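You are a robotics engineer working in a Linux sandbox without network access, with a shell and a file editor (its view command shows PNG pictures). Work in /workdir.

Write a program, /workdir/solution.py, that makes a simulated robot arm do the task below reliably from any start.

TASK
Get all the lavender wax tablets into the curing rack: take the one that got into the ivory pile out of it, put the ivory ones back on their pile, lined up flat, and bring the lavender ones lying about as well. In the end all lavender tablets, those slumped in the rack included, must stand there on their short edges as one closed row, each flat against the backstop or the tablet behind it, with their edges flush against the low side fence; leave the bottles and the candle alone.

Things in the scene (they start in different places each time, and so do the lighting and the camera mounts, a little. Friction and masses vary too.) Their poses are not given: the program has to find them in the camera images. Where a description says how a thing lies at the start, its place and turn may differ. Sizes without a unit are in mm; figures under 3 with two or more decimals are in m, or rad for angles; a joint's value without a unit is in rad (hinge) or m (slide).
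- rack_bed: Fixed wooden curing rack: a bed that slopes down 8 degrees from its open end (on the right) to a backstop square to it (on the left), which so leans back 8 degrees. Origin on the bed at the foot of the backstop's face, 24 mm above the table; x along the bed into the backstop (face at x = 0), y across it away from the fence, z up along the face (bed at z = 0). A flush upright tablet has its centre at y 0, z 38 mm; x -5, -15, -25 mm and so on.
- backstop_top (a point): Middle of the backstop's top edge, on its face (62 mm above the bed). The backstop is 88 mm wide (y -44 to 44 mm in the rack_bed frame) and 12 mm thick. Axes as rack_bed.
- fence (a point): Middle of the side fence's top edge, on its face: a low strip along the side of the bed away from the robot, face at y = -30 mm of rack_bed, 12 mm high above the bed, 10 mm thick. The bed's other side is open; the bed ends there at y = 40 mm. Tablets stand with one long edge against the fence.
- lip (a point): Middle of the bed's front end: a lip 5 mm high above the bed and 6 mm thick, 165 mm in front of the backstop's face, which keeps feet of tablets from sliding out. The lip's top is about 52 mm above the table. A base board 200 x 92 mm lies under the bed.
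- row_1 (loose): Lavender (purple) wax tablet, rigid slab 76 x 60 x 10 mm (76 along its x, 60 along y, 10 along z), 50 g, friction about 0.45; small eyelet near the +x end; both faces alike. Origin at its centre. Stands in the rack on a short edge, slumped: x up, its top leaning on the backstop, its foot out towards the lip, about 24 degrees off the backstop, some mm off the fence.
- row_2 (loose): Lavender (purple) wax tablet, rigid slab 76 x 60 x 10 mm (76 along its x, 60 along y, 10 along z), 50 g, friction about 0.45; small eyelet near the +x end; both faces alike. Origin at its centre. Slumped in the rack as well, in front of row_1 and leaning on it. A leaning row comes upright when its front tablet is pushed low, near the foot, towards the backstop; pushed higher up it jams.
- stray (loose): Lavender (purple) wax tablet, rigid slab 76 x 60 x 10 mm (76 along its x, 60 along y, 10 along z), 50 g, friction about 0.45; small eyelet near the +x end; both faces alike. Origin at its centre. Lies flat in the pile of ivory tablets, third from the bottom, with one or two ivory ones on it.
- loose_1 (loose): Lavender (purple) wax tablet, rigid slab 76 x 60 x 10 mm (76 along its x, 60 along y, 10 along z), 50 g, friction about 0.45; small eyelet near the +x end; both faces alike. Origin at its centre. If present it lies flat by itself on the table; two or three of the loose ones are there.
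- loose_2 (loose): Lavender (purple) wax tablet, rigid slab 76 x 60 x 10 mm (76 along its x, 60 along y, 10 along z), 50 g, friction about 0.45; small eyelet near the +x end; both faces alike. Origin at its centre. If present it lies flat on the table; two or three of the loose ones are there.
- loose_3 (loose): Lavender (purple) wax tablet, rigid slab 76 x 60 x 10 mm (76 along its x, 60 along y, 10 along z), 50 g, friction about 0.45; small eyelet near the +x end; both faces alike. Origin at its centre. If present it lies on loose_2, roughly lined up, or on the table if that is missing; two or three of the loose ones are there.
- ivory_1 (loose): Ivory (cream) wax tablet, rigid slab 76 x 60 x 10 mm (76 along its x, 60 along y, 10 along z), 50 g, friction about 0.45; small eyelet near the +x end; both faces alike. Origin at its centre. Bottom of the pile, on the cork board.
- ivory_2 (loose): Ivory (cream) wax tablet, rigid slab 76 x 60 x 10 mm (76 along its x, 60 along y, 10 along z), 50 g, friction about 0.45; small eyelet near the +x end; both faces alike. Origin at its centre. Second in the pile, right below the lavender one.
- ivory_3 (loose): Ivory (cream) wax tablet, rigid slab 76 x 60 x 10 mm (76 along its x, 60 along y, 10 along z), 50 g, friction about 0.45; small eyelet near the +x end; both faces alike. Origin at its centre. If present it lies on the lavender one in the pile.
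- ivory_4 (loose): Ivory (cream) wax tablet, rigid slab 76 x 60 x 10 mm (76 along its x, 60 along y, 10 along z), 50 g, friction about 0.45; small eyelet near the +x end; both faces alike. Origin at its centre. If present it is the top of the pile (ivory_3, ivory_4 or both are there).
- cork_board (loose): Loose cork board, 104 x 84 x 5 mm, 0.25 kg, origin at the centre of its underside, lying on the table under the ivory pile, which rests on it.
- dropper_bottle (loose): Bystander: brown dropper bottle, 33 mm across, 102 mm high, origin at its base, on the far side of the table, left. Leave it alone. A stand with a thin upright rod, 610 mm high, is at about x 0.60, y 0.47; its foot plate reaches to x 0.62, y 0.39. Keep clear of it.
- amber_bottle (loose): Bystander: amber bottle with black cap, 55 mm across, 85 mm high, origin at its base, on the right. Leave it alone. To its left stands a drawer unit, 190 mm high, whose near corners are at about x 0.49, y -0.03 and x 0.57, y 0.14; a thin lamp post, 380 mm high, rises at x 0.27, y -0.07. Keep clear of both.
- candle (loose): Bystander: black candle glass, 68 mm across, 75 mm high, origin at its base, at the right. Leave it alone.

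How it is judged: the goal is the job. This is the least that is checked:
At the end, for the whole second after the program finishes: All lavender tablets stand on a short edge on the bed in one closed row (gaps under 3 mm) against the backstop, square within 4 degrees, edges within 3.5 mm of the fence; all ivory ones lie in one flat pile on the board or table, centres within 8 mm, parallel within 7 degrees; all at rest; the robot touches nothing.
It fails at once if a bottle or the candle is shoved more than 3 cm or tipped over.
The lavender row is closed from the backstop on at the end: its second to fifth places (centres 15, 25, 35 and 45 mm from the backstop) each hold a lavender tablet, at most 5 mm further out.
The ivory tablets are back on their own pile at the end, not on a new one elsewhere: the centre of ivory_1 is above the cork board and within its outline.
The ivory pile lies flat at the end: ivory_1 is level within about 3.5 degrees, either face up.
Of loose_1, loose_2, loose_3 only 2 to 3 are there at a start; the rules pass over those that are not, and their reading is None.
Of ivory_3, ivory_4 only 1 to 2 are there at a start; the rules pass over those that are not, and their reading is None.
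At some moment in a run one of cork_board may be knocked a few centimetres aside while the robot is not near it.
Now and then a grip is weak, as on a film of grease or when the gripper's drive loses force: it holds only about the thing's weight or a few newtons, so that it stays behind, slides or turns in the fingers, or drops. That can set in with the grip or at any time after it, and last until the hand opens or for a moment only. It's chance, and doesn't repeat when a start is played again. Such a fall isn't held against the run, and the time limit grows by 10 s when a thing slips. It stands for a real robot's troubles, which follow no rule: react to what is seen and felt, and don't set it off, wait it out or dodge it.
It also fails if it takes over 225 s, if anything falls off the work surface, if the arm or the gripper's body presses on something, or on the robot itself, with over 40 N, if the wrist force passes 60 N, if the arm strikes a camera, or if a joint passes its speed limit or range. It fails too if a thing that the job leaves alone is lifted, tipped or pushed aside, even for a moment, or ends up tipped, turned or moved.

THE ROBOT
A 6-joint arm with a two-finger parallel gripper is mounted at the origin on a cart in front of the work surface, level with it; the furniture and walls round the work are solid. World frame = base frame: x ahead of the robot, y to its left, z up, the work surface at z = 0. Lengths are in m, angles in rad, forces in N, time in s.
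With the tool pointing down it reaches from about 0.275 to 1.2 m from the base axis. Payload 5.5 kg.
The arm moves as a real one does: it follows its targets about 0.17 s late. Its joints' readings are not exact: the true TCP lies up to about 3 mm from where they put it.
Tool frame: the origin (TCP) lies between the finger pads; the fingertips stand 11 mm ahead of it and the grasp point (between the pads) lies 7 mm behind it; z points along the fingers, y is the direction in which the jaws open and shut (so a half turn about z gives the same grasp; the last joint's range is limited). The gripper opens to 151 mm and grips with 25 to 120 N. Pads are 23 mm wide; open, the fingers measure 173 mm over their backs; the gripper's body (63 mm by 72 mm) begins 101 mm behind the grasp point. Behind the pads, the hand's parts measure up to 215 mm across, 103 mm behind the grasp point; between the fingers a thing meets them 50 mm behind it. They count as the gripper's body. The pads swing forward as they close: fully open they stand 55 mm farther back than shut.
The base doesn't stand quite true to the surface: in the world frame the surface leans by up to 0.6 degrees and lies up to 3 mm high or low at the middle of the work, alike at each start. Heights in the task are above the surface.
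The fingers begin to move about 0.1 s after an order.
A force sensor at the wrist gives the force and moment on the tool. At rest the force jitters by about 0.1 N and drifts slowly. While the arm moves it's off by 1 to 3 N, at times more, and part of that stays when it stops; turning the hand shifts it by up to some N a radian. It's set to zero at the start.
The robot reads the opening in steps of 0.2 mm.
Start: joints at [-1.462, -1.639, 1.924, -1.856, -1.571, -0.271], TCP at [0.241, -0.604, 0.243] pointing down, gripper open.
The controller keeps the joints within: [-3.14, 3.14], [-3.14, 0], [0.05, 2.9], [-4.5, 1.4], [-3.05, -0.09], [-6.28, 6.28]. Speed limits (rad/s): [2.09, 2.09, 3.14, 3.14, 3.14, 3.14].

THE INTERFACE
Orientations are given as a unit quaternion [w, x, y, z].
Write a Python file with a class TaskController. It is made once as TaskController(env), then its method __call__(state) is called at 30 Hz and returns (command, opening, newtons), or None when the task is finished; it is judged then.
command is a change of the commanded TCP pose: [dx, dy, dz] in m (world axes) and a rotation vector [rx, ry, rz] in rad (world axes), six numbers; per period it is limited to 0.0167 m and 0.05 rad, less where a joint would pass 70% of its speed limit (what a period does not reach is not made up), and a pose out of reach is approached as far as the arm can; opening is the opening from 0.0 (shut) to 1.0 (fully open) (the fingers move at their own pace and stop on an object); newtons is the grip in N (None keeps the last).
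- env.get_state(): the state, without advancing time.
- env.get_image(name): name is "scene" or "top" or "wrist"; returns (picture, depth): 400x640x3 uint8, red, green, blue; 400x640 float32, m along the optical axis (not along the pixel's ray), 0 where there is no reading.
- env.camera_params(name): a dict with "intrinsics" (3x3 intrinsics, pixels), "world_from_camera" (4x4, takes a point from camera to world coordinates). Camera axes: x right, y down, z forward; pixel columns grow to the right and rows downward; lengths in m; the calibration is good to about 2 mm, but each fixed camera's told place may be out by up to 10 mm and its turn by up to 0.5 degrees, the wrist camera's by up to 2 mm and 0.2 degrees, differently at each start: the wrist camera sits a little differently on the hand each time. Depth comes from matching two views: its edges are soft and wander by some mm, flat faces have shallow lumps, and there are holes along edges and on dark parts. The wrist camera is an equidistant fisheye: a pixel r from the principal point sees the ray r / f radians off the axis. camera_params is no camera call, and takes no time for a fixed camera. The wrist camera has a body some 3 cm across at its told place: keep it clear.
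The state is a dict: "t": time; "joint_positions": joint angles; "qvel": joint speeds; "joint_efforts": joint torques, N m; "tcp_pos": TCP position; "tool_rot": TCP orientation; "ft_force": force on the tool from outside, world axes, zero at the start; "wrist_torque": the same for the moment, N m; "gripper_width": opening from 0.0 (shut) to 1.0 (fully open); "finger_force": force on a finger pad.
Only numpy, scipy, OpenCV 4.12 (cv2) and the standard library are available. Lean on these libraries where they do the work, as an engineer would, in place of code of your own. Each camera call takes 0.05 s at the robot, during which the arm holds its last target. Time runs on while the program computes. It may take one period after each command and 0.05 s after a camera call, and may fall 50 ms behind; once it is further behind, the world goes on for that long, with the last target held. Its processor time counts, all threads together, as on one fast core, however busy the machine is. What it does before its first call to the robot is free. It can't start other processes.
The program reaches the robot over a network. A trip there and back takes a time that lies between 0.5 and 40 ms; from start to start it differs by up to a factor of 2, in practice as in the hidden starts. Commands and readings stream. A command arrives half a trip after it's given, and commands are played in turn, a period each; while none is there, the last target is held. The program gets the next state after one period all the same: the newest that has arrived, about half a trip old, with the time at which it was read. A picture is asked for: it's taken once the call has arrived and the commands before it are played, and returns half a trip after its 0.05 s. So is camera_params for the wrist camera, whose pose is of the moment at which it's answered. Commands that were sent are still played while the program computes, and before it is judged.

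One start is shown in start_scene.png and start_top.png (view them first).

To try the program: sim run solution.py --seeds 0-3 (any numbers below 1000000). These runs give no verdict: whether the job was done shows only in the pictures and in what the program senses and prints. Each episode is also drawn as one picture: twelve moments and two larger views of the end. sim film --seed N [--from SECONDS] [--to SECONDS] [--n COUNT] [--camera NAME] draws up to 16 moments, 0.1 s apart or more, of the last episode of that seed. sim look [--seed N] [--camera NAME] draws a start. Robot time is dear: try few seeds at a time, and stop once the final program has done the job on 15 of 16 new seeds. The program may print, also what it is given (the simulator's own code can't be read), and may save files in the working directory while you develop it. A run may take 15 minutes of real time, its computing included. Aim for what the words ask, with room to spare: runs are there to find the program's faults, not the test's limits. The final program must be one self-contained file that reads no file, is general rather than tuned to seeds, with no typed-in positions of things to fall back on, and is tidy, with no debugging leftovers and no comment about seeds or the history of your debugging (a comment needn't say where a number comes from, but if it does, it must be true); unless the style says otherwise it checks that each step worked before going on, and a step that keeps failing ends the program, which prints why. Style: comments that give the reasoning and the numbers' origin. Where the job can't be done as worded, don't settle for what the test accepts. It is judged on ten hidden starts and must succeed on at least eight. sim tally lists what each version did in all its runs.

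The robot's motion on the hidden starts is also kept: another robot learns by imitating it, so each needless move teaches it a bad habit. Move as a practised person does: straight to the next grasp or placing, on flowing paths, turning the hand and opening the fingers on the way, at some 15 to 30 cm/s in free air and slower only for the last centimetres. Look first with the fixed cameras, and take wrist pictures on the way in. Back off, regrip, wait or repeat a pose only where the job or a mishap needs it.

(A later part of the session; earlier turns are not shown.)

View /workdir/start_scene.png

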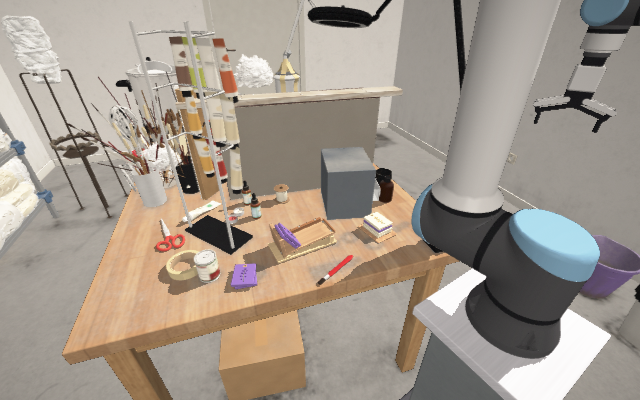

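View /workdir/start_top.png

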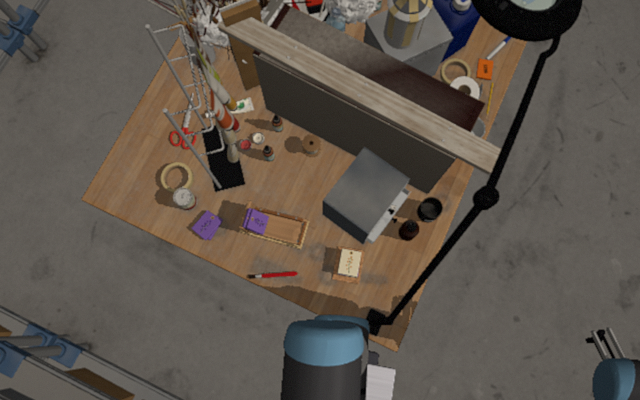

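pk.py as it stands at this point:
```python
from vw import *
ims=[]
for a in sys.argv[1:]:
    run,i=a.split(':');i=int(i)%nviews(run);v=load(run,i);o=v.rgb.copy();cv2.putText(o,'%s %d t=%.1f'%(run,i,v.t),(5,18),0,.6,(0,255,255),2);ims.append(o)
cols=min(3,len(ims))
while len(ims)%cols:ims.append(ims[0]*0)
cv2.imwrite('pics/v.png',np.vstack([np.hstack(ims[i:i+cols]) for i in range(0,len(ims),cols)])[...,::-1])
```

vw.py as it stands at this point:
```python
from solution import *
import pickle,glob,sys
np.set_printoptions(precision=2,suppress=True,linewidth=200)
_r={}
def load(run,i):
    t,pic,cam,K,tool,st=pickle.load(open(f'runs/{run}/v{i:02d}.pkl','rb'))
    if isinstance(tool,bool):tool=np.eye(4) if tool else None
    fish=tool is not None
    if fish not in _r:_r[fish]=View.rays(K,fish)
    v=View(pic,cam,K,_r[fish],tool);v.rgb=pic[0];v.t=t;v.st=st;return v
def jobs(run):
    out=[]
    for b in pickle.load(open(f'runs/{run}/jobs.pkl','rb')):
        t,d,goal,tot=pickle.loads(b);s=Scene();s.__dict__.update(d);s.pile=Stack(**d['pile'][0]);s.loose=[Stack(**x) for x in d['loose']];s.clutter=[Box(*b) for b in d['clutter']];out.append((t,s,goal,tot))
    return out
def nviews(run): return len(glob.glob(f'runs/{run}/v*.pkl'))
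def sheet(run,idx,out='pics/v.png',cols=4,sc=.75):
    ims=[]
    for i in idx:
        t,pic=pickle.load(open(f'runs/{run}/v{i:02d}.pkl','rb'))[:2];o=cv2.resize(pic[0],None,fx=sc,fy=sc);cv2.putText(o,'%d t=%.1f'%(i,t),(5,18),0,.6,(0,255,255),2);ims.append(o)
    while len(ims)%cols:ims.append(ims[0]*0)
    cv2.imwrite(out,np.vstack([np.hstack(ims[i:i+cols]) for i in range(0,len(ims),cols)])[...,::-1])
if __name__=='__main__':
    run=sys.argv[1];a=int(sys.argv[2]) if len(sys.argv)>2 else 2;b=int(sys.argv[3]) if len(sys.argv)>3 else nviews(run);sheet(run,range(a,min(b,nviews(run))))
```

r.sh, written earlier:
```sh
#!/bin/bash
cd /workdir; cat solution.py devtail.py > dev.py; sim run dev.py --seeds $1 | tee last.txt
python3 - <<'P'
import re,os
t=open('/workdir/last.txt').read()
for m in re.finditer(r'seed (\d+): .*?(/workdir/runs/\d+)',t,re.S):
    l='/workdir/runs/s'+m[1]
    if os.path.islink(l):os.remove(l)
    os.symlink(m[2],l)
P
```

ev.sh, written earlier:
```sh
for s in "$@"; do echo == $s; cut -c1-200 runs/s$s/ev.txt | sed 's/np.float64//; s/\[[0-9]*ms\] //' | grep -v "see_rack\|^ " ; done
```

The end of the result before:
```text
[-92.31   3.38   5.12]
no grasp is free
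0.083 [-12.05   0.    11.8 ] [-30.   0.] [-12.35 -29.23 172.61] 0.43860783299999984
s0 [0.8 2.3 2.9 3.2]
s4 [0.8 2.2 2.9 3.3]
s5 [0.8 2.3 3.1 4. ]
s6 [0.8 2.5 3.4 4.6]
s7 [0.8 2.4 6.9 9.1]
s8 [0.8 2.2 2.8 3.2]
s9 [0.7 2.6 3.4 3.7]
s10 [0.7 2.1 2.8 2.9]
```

```bash
cd /workdir && ./r.sh 13-18
```

```text
seed 13: ran (55.9 s, 0.48 s of it while the program computed)
  peaks (forces smoothed over 0.04 s; joint_speed as a share of its limit): {'wrist_N': 10.6, 'joint_speed': 0.42}
  printed:
    /workdir/runs/122198
    Done.
seed 14: ran (60.78 s, 1.09 s of it while the program computed)
  peaks (forces smoothed over 0.04 s; joint_speed as a share of its limit): {'wrist_N': 10.37, 'joint_speed': 0.5}
  printed:
    /workdir/runs/120288
    Setback at 53 s: there is no room over the pile.
    Setback at 59 s: there is no room to push the row.
    Setback at 59 s: there is no room to push the row.
    Setback at 59 s: there is no room to push the row.
    Setback at 59 s: there is no room to push the row.
    Setback at 59 s: there is no room to push the row.
    Stopped: the steps keep failing.
seed 15: ran (64.96 s, 0.58 s of it while the program computed)
  peaks (forces smoothed over 0.04 s; joint_speed as a share of its limit): {'wrist_N': 10.55, 'joint_speed': 0.37}
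  printed:
    /workdir/runs/144653
    Setback at 35 s: the load slipped out of the fingers.
    Setback at 41 s: the load slipped out of the fingers.
    Done.
seed 16: ran (52.35 s, 0.44 s of it while the program computed)
  peaks (forces smoothed over 0.04 s; joint_speed as a share of its limit): {'wrist_N': 10.32, 'joint_speed': 0.4}
  printed:
    /workdir/runs/126965
    Done.
seed 17: ran (51.61 s, 0.43 s of it while the program computed)
  peaks (forces smoothed over 0.04 s; joint_speed as a share of its limit): {'wrist_N': 14.45, 'joint_speed': 0.46}
  printed:
    /workdir/runs/114628
    Done.
seed 18: ran (90.96 s, 0.78 s of it while the program computed)
  peaks (forces smoothed over 0.04 s; joint_speed as a share of its limit): {'wrist_N': 10.1, 'joint_speed': 0.47}
  printed:
    /workdir/runs/117673
    Setback at 8 s: no grasp is free.
    Setback at 73 s: a tablet is missing.
    Setback at 75 s: no grasp is free.
    Setback at 77 s: a tablet is missing.
    Setback at 81 s: a tablet is missing.
    Setback at 83 s: no grasp is free.
    Setback at 90 s: the fingers found nothing firm to hold.
    Stopped: the steps keep failing.
seed 13 drawn, picture: /workdir/pics/film_79_13.png
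seed 14 drawn, picture: /workdir/pics/film_79_14.png
seed 15 drawn, picture: /workdir/pics/film_79_15.png
seed 16 drawn, picture: /workdir/pics/film_79_16.png
seed 17 drawn, picture: /workdir/pics/film_79_17.png
seed 18 drawn, picture: /workdir/pics/film_79_18.png
6 run
```

```bash
cd /workdir && bash ev.sh 14 | grep -v "plan " | cut -c1-180 | head -60; bash ev.sh 18 | grep -v "plan " | cut -c1-200; python3 pk.py s14:2 s14:-6 s18:2 s18:3 s18:4 s18:-1
```

View /workdir/pics/v.png

```text
== 14
5.9 see_row (True, 27.1, -54.8, 2)
5.9 survey (([436.1, -38.4, 47.3], 111.6, 0.4, 'I', 5), [([447.3, 452.7, 9.3], 55.8, 0.4, 'L', 2), ([616.2, 231.6, 0.9], 89.0, 0.4, 'L', 1)])
5.9 guess_stack (True, [([447.3, 452.7, 9.3], 55.8, 0.4, 'L', 2), ([616.2, 231.6, 0.9], 89.0, 0.4, 'L', 1)])
5.9 choose_grasp (([-4.5, -0.0, 4.7], 20.0, 1, 0.06), 0.076, [-16.9, 11.1, -124.2])
8.2 stack_near (([447.3, 452.7, 9.3], 55.8, 0.4, 'L', 2), ([444.5, 456.5, 8.8], 56.7, 0.4, 'L', 2))
8.2 choose_grasp (([-5.8, -0.0, 4.7], 25.0, 1, 0.06), 0.076, [-21.2, 13.6, -123.4])
11.7 see_load (([-5.8, -0.0, 4.7], 25.0, 1, 0.06), ([-6.1, 0.0, 5.4], 25.3, 1, 0.06))
12.9 see_row (True, 31.7, -71.7, 3)
12.9 choose_grasp (([-1.0, -0.0, 3.3], 5.0, 1, 0.06), 0.076, [-5.3, -0.0, -91.0])
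14.7 stack_near (([616.2, 231.6, 0.9], 89.0, 0.4, 'L', 1), ([614.6, 231.1, 0.7], 88.6, 0.4, 'L', 1))
14.7 choose_grasp (([-1.0, 0.0, 3.3], 5.0, 1, 0.06), 0.076, [-5.3, 0.0, -91.4])
17.3 see_load (([-1.0, 0.0, 3.3], 5.0, 1, 0.06), ([-1.2, 0.0, 3.9], 5.1, 1, 0.06))
18.4 stack_near (([600.0, 240.0, 1.9], 120.0, 0.4, 'L', 1), ([599.7, 240.0, 0.7], 119.7, 0.4, 'L', 1))
18.4 choose_grasp (([-9.2, 0.0, 3.4], 40.0, 1, 0.06), 0.076, [-35.1, -19.9, -60.3])
22.5 see_load (([-9.2, 0.0, 3.4], 40.0, 1, 0.06), ([-11.4, 0.0, 2.8], 40.0, 1, 0.06))
23.7 see_row (True, 31.9, -84.3, 4)
23.7 choose_grasp (([6.8, -0.0, 8.8], 20.0, 1, 0.06), 0.076, [-17.1, 10.9, -123.4])
25.9 stack_near (([444.5, 456.4, -1.2], 56.7, 0.4, 'L', 1), ([442.8, 456.1, -1.1], 52.6, 0.4, 'L', 1))
25.9 choose_grasp (([6.8, 0.0, 8.8], 20.0, 1, 0.06), 0.076, [-16.2, 12.0, -127.4])
29.4 see_load (([6.8, 0.0, 8.8], 20.0, 1, 0.06), ([6.7, 0.0, 9.1], 20.1, 1, 0.06))
30.6 see_row (True, 33.5, -97.0, 5)
30.6 choose_grasp (([-22.0, 0.0, -13.4], 10.0, 2, 0.076), 0.083, [-4.0, 9.2, -158.4])
33.2 stack_near (([436.1, -38.4, 47.3], 111.6, 0.4, 'I', 5), ([436.7, -54.4, 47.5], 108.5, 0.4, 'I', 5))
33.2 choose_grasp (([-0.1, 0.0, -10.4], 5.0, 2, 0.076), 0.092, [-1.9, 4.6, -161.5])
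37.0 see_load (([-0.1, 0.0, -10.4], 5.0, 2, 0.076), ([0.5, 0.0, -9.9], 5.1, 2, 0.076))
38.2 stack_near (([600.0, 210.1, 12.0], 120.0, 0.4, 'I', 2), ([600.0, 210.6, 10.8], 120.6, 0.4, 'I', 2))
38.2 choose_grasp (([6.8, 0.0, 8.8], 20.0, 1, 0.06), 0.076, [18.6, 6.2, 108.5])
41.5 stack_near (([436.8, -54.5, 27.5], 108.5, 0.4, 'L', 3), ([435.7, -55.3, 26.8], 110.4, 0.4, 'L', 3))
41.5 choose_grasp (([6.8, 0.0, 8.8], 20.0, 1, 0.06), 0.076, [18.4, 6.9, 110.4])
46.5 see_load (([6.8, 0.0, 8.8], 20.0, 1, 0.06), ([6.8, 0.0, 9.4], 20.1, 1, 0.06))
47.7 see_row (True, 33.9, -110.7, 6)
47.7 choose_grasp (([-12.1, -0.0, -11.6], 10.0, 2, 0.076), 0.092, [-5.4, 8.5, -149.4])
50.0 stack_near (([600.0, 210.6, 10.8], 120.6, 0.4, 'I', 2), ([600.3, 210.3, 10.6], 120.1, 0.4, 'I', 2))
50.0 choose_grasp (([-12.1, 0.0, -11.6], 10.0, 2, 0.076), 0.092, [-5.4, 8.5, -149.9])
53.4 see_load (([-12.1, 0.0, -11.6], 10.0, 2, 0.076), ([-12.3, -0.0, -11.3], 10.0, 2, 0.076))
53.4 stack_near (([435.7, -55.4, 16.8], 110.4, 0.4, 'I', 2), ([437.6, -50.6, 17.5], 109.8, 0.4, 'I', 2))
53.4 Setback at 53 s: there is no room over the pile.
54.8 see_load (([-12.3, -0.0, -11.3], 10.0, 2, 0.076), ([-12.1, -0.0, -11.2], 10.2, 2, 0.076))
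56.0 stack_near (([375.0, 120.1, 12.9], 150.0, 0.4, 'I', 2), ([374.6, 120.5, 11.7], 150.2, 0.4, 'I', 2))
58.5 see_row (True, 33.5, -112.1, 6)
58.5 survey (([458.9, 310.0, 85.9], 97.2, 0.4, 'L', 9), [([378.1, 120.4, 11.1], 149.0, 0.4, 'I', 2)])
58.5 Setback at 59 s: there is no room to push the row.
58.7 survey (([439.5, -49.6, 17.3], 110.3, 0.4, 'I', 2), [([459.1, 311.2, 85.3], 97.2, 6.0, 'L', 1), ([378.3, 120.7, 11.1], 150.5, 0.4, 'I', 2)])
58.7 Setback at 59 s: there is no room to push the row.
58.9 survey (([439.6, -50.1, 17.1], 110.2, 0.4, 'I', 2), [([459.2, 310.3, 85.7], 96.2, 4.0, 'L', 1), ([378.0, 120.8, 11.2], 149.6, 0.4, 'I', 2)])
58.9 Setback at 59 s: there is no room to push the row.
59.1 see_row (True, 32.7, -111.6, 6)
59.1 survey (([458.5, 309.8, 85.8], 96.2, 0.4, 'L', 9), [([378.2, 120.9, 11.2], 150.9, 0.4, 'I', 2)])
59.1 Setback at 59 s: there is no room to push the row.
59.3 survey (([439.7, -50.1, 17.2], 111.2, 0.4, 'I', 2), [([459.1, 310.9, 85.7], 97.0, 3.9, 'L', 1), ([378.8, 120.5, 11.1], 150.4, 0.4, 'I', 2)])
59.3 Setback at 59 s: there is no room to push the row.
59.3 Stopped: the steps keep failing.
== 18
5.8 see_row (True, 27.2, -54.0, 2)
5.8 survey (([437.6, 52.8, 34.5], 164.0, 0.3, 'I', 4), [([513.3, 456.8, 7.0], 85.0, 0.3, 'L', 2), ([676.0, 188.7, -1.3], 62.6, 0.3, 'L', 1)])
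5.8 guess_stack (True, [([513.3, 456.8, 7.0], 85.0, 0.3, 'L', 2), ([676.0, 188.7, -1.3], 62.6, 0.3, 'L', 1), ([525.1, 467.3, 23.3], 125.9, 0.3, 'L', 1)])
5.8 choose_grasp (([1.0, 0.0, -0.4], -5.0, 1, 0.076), 0.092, [2.6, -4.1, -144.1])
8.0 stack_near (([525.1, 467.3, 23.3], 125.9, 0.3, 'L', 1), ([511.1, 457.8, 8.6], 86.0, 0.3, 'L', 2))
8.0 Setback at 8 s: no grasp is free.
10.2 see_row (True, 26.7, -53.7, 2)
10.2 survey (([438.2, 52.1, 34.5], 163.0, 0.3, 'I', 4), [([513.6, 455.7, 6.8], 85.4, 0.3, 'L', 2), ([675.7, 188.0, -1.5], 63.5, 0.3, 'L', 1)])
10.2 guess_stack (True, [([513.6, 455.7, 6.8], 85.4, 0.3, 'L', 2), ([675.7, 188.0, -1.5], 63.5, 0.3, 'L', 1)])
10.2 guess_stack (True, [([513.6, 455.7, 6.8], 85.4, 0.3, 'L', 2), ([675.7, 188.0, -1.5], 63.5, 0.3, 'L', 1)])
10.2 choose_grasp (([-1.0, -0.0, 3.3], 5.0, 1, 0.06), 0.076, [-4.8, 2.2, -116.5])
12.3 stack_near (([675.7, 188.0, -1.5], 63.5, 0.3, 'L', 1), ([674.8, 189.0, -0.4], 63.4, 0.3, 'L', 1))
12.3 choose_grasp (([-1.0, 0.0, 3.3], 5.0, 1, 0.06), 0.076, [-4.8, 2.2, -116.6])
15.3 see_load (([-1.0, 0.0, 3.3], 5.0, 1, 0.06), ([-0.8, 0.0, 3.6], 5.0, 1, 0.06))
16.4 stack_near (([630.0, 210.0, 1.0], 120.0, 0.3, 'L', 1), ([629.8, 209.8, -0.0], 119.6, 0.3, 'L', 1))
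16.4 choose_grasp (([-10.1, 0.0, 2.5], 45.0, 1, 0.06), 0.076, [-39.5, -22.3, -60.4])
20.7 see_load (([-10.1, 0.0, 2.5], 45.0, 1, 0.06), ([-13.1, 0.0, 4.5], 42.9, 1, 0.06))
21.9 see_row (True, 27.6, -66.3, 3)
21.9 choose_grasp (([-10.1, 0.0, 2.5], 45.0, 1, 0.06), 0.076, [44.5, -3.7, 85.4])
25.5 stack_near (([513.6, 455.7, 6.8], 85.4, 0.3, 'L', 2), ([510.1, 455.7, 8.5], 85.5, 0.3, 'L', 2))
25.5 choose_grasp (([-10.1, 0.0, 2.5], 45.0, 1, 0.06), 0.076, [44.5, -3.6, 85.5])
30.3 see_load (([-10.1, 0.0, 2.5], 45.0, 1, 0.06), ([-10.0, 0.0, 2.9], 44.8, 1, 0.06))
31.5 see_row (True, 28.8, -79.6, 4)
31.5 choose_grasp (([-10.1, -0.0, 2.5], 45.0, 1, 0.06), 0.076, [44.5, -3.6, 85.5])
35.1 stack_near (([510.1, 455.7, -1.5], 85.5, 0.3, 'L', 1), ([512.6, 458.0, -1.5], 95.4, 0.3, 'L', 1))
35.1 choose_grasp (([-10.1, 0.0, 2.5], 45.0, 1, 0.06), 0.076, [44.5, 4.2, 95.4])
40.1 see_load (([-10.1, 0.0, 2.5], 45.0, 1, 0.06), ([-10.1, -0.0, 3.1], 45.0, 1, 0.06))
41.3 see_row (True, 29.9, -92.3, 5)
41.3 choose_grasp (([-0.3, 0.0, -5.9], 10.0, 2, 0.06), 0.076, [2.6, 9.5, 163.0])
43.8 stack_near (([438.2, 52.1, 34.5], 163.0, 0.3, 'I', 4), ([455.8, 52.4, 35.5], 162.6, 0.3, 'I', 4))
43.8 choose_grasp (([-0.1, 0.0, -6.7], 5.0, 2, 0.06), 0.076, [1.2, 4.7, 162.5])
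47.3 see_load (([-0.1, 0.0, -6.7], 5.0, 2, 0.06), ([0.3, -0.0, -6.7], 5.0, 2, 0.06))
48.4 stack_near (([615.0, 225.1, 10.8], 150.0, 0.3, 'I', 2), ([614.6, 225.1, 9.8], 150.3, 0.3, 'I', 2))
48.4 choose_grasp (([-1.0, 0.0, 3.3], 5.0, 1, 0.06), 0.076, [2.1, 4.3, 150.3])
51.4 see_load (([-1.0, 0.0, 3.3], 5.0, 1, 0.06), ([-1.5, -0.0, 3.8], 4.9, 1, 0.06))
51.4 stack_near (([455.8, 52.3, 15.5], 162.6, 0.3, 'I', 2), ([455.7, 53.2, 15.5], 160.2, 0.3, 'I', 2))
53.0 stack_near (([455.7, 53.2, 25.5], 160.2, 0.3, 'I', 3), ([455.0, 53.7, 26.0], 159.6, 0.3, 'I', 3))
53.0 choose_grasp (([-8.2, 0.0, 4.0], 35.0, 1, 0.06), 0.076, [-17.7, -30.4, -29.6])
56.7 stack_near (([614.6, 225.0, -0.2], 150.3, 0.3, 'L', 1), ([614.2, 225.6, -0.3], 150.0, 0.3, 'L', 1))
56.7 choose_grasp (([-8.2, 0.0, 4.0], 35.0, 1, 0.06), 0.076, [-17.8, -30.4, -29.9])
60.3 see_load (([-8.2, 0.0, 4.0], 35.0, 1, 0.06), ([-8.4, 0.0, 4.5], 34.9, 1, 0.06))
61.6 see_row (True, 31.1, -105.7, 6)
67.2 push True brisk 27.2 went 49.0 [0.0, 0.3, 0.4, -0.4, 0.1, 0.2, 0.7, 0.9, 1.6, 1.5, 1.6, 1.5, 1.6, 1.8, 1.5, 1.5, 1.3, 0.9, 1.3, 1.3, 1.3, 1.3, 1.0, 1.3, 1.3, 1.3, 1.7, 1.1, 1.2, 1.0, 1.3, 1.2, 1.
69.0 see_row (True, -0.5, -59.2, 6)
69.0 fence_gaps [7.2, 5.8, 3.8, 2.6, 0.6, 0.8]
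71.1 push True brisk 8.2 went 9.9 [0.2, 0.1, 0.5, 1.3, 1.5, 1.4, 1.1, 7.3]
72.6 see_row (True, -0.0, -59.5, 6)
72.6 fence_gaps [-0.0, 0.2, 0.4, 0.6, 0.6, 0.8]
72.6 Setback at 73 s: a tablet is missing.
74.7 survey (([457.7, 54.0, 24.5], 158.6, 0.4, 'I', 3), [([477.9, 272.0, 91.5], 78.8, 8.2, 'L', 1)])
74.7 guess_stack (True, [([477.9, 272.0, 91.5], 78.8, 8.2, 'L', 1)])
74.7 guess_stack (True, [([477.9, 272.0, 91.5], 78.8, 8.2, 'L', 1)])
74.7 Setback at 75 s: no grasp is free.
74.9 see_row (True, -0.3, -60.1, 6)
74.9 survey (([457.7, 53.6, 24.6], 159.2, 0.3, 'I', 3), [])
74.9 guess_stack (True, [])
74.9 guess_stack (True, [])
77.1 see_row (True, -0.1, -59.2, 6)
77.1 fence_gaps [-0.2, -0.0, -0.0, 0.2, 0.4, 0.4]
77.1 Setback at 77 s: a tablet is missing.
79.2 see_row (True, 0.2, -60.3, 6)
79.2 survey (([457.2, 53.7, 24.4], 158.7, 0.3, 'I', 3), [])
79.2 guess_stack (True, [])
79.2 guess_stack (True, [])
81.3 see_row (True, -0.2, -59.1, 6)
81.3 fence_gaps [-0.2, -0.0, 0.2, 0.2, 0.4, 0.4]
81.3 Setback at 81 s: a tablet is missing.
83.5 survey (([457.2, 53.9, 24.7], 159.4, 0.3, 'I', 3), [([478.3, 273.3, 91.3], 78.4, 8.1, 'L', 1)])
83.5 guess_stack (True, [([478.3, 273.3, 91.3], 78.4, 8.1, 'L', 1)])
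83.5 guess_stack (True, [([478.3, 273.3, 91.3], 78.4, 8.1, 'L', 1)])
83.5 Setback at 83 s: no grasp is free.
83.7 survey (([457.7, 54.1, 24.6], 158.4, 0.3, 'I', 3), [([478.0, 273.9, 91.3], 77.6, 8.5, 'L', 1)])
83.7 guess_stack (True, [([478.0, 273.9, 91.3], 77.6, 8.5, 'L', 1)])
83.7 guess_stack (True, [([478.0, 273.9, 91.3], 77.6, 8.5, 'L', 1)])
83.7 choose_grasp (([4.5, 0.0, 1.0], -20.0, 1, 0.076), 0.092, [-12.4, -18.3, 169.1])
85.3 stack_near (([478.0, 273.9, 91.3], 77.6, 8.5, 'L', 1), ([474.3, 271.5, 93.7], 167.7, 8.8, 'L', 1))
85.3 choose_grasp (([14.8, 0.0, -2.3], -15.0, 1, 0.076), 0.092, [6.0, -1.7, -102.2])
89.7 Setback at 90 s: the fingers found nothing firm to hold.
89.7 Stopped: the steps keep failing.
```

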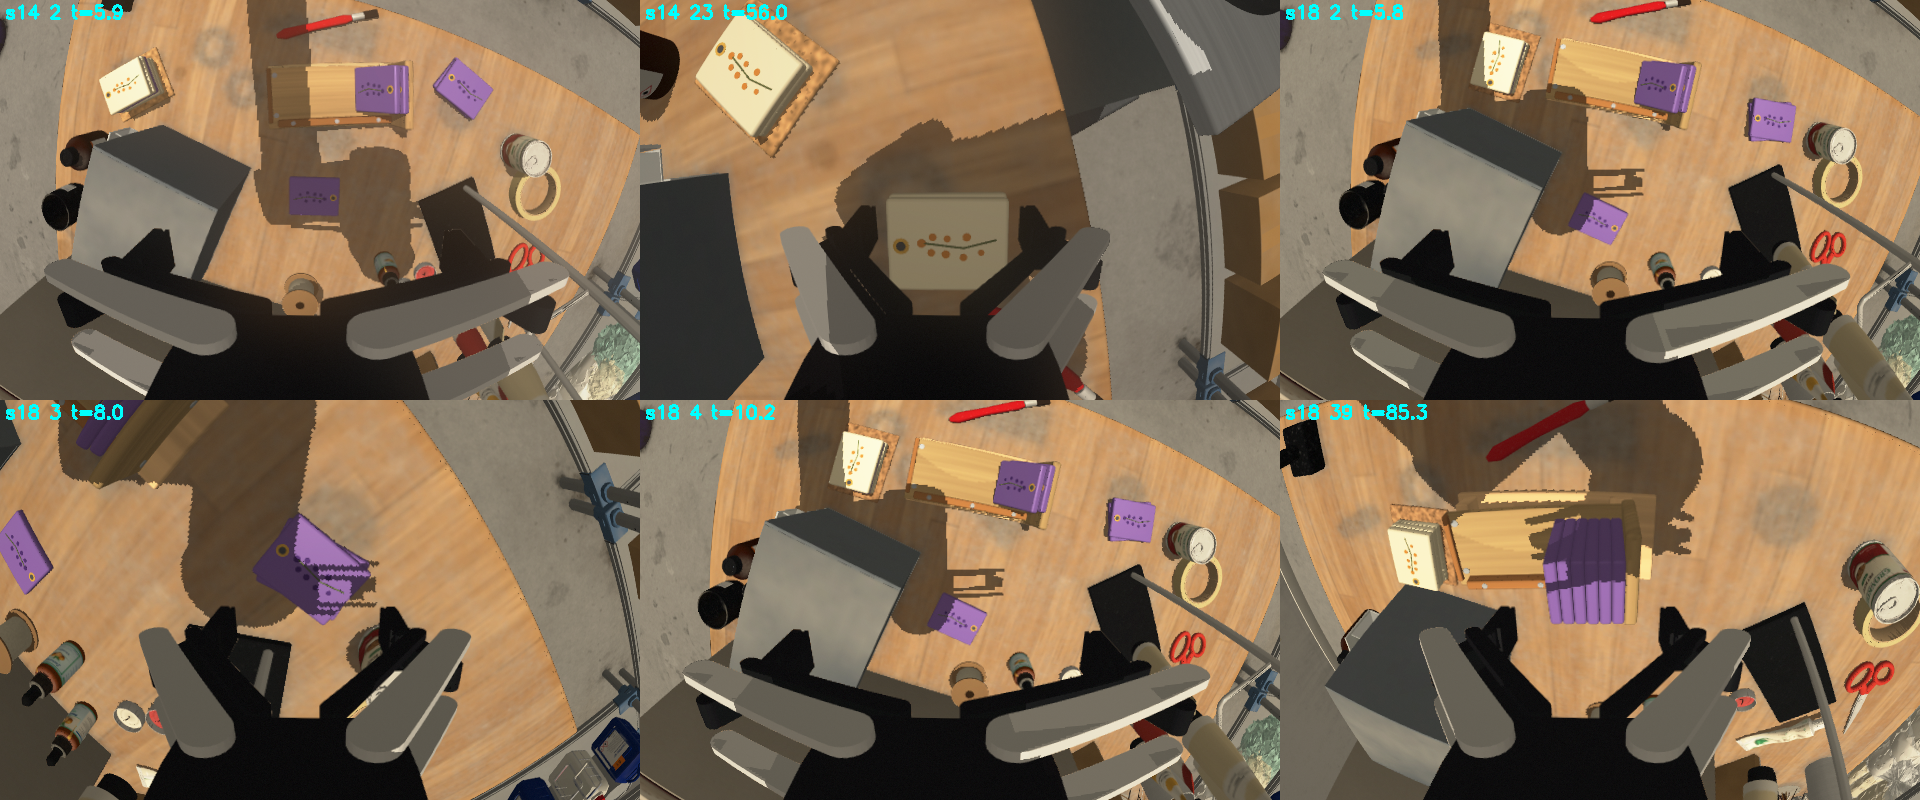

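```bash
cd /workdir && cp -rL runs/s14 runs/k14; cp -rL runs/s18 runs/k18; cat > off3.py <<'E'
from vw import *
t,s,goal,tot=[j for j in jobs('k14') if 49<j[0]<51][0]
s.pile=Stack(frame((.4376,-.0506,.0175),UP*109.8*DEG),False,2)
ld=Load(np.linalg.inv(grasp_on(2,np.pi/2,10*DEG,.012)),2,False);print(ld.pose[:3,3])
P,c=pile_places(s,ld);print(c)
for p in P:
    cen,r=hand_spheres(np.array([.092]),None);w=to_world(p,cen[0]);B=s.boxes()+FURNITURE
    print(shortfalls(np.array([p,backed(p,.035)]),.092,s.boxes()),[(i,int((gap_to([b],w)-r).argmin()),round(float((gap_to([b],w)-r).min()*1e3))) for i,b in enumerate(B) if (gap_to([b],w)-r).min()<.015],len(B))
for b in s.clutter:print(b.pose[:3,3]*1e3,b.half*1e3)
# drawer face as measured close by
for i in range(nviews('k14')):
    v=load('k14',i)
    if v.tool is None or np.linalg.norm(v.tool[:2,3]-[.44,-.05])>.12: continue
    l=to_local(DRAWERS.pose,v.points[v.sound()&(v.depth>.12)&(v.depth<.35)]);h=DRAWERS.half
    m=(np.abs(l[:,0])<h[0]-.01)&(np.abs(l[:,1]+h[1])<.02)&(l[:,2]>-.05)&(l[:,2]<.11);m2=(np.abs(l[:,1])<h[1]-.01)&(np.abs(l[:,0]-h[0])<.04)&(l[:,2]>-.05)&(l[:,2]<.11)
    print(i,m.sum(),np.percentile(-l[m,1]-h[1],(5,50,95))*1e3 if m.sum() else '',m2.sum(),np.percentile(l[m2,0]-h[0],(5,50,95,99))*1e3 if m2.sum() else '')
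E
python3 off3.py
```

```text
[-0.01  0.   -0.01]
[  3.3  109.69]
[[0.   1.   0.46 0.  ]
 [0.   0.27 0.   0.  ]] [(7, 16, 10), (33, 13, 4)] 37
[[0.   0.   2.27 0.57]
 [0.   0.   0.83 0.  ]] [(7, 16, 10)] 37
[ 632.34 -227.3     5.76] [16.77  9.65 25.76]
[ 593.24 -185.9     5.56] [10.54  4.82 25.56]
[ 505.74 -122.92    4.92] [19.92  4.79 24.92]
[300.92 -77.76   5.06] [27.92 12.08 25.06]
[359.2  249.6   -4.63] [11.23 76.65 15.37]
[766.19 209.21   4.66] [12.47 25.21 24.66]
[718.5  344.69   3.95] [ 9.72 20.16 23.95]
[746.5  408.75  -5.35] [11.58 12.33 14.65]
[530.22 542.44   3.41] [10.01 28.85 23.41]
[610.94 608.61   1.96] [44.44 56.3  21.96]
[725.71 611.22  -6.24] [32.72 19.44 13.76]
[ 619.37 -200.92   26.09] [33.66 39.46 46.09]
[ 531.82 -123.43   40.38] [23.35 30.02 60.38]
[301.57 -74.61   6.76] [20.2   9.47 26.76]
[774.79 206.25  21.24] [22.96 29.4  41.24]
[719.25 340.84  29.14] [10.   14.18 49.14]
[536.75 562.43  24.2 ] [35.13 26.98 44.2 ]
[ 627.23 -207.64   22.46] [33.32 40.1  42.46]
[ 530.93 -144.46   43.88] [26.61 37.08 63.88]
[781.01 219.25  31.11] [40.93 23.37 51.11]
[731.79 350.12  31.63] [25.65 22.65 51.63]
[540.83 570.4   32.74] [45.46 36.02 52.74]
14 42 [-13.03  -6.39  -4.96] 7 [-28.42 -28.29 -27.56 -27.44]
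17 903 [-19.31 -13.9   -0.05] 8996 [-37.79 -26.25  31.73  37.54]
21 66 [-4.49 -2.98  1.43] 2740 [-30.15 -19.54  -9.46   6.29]
```

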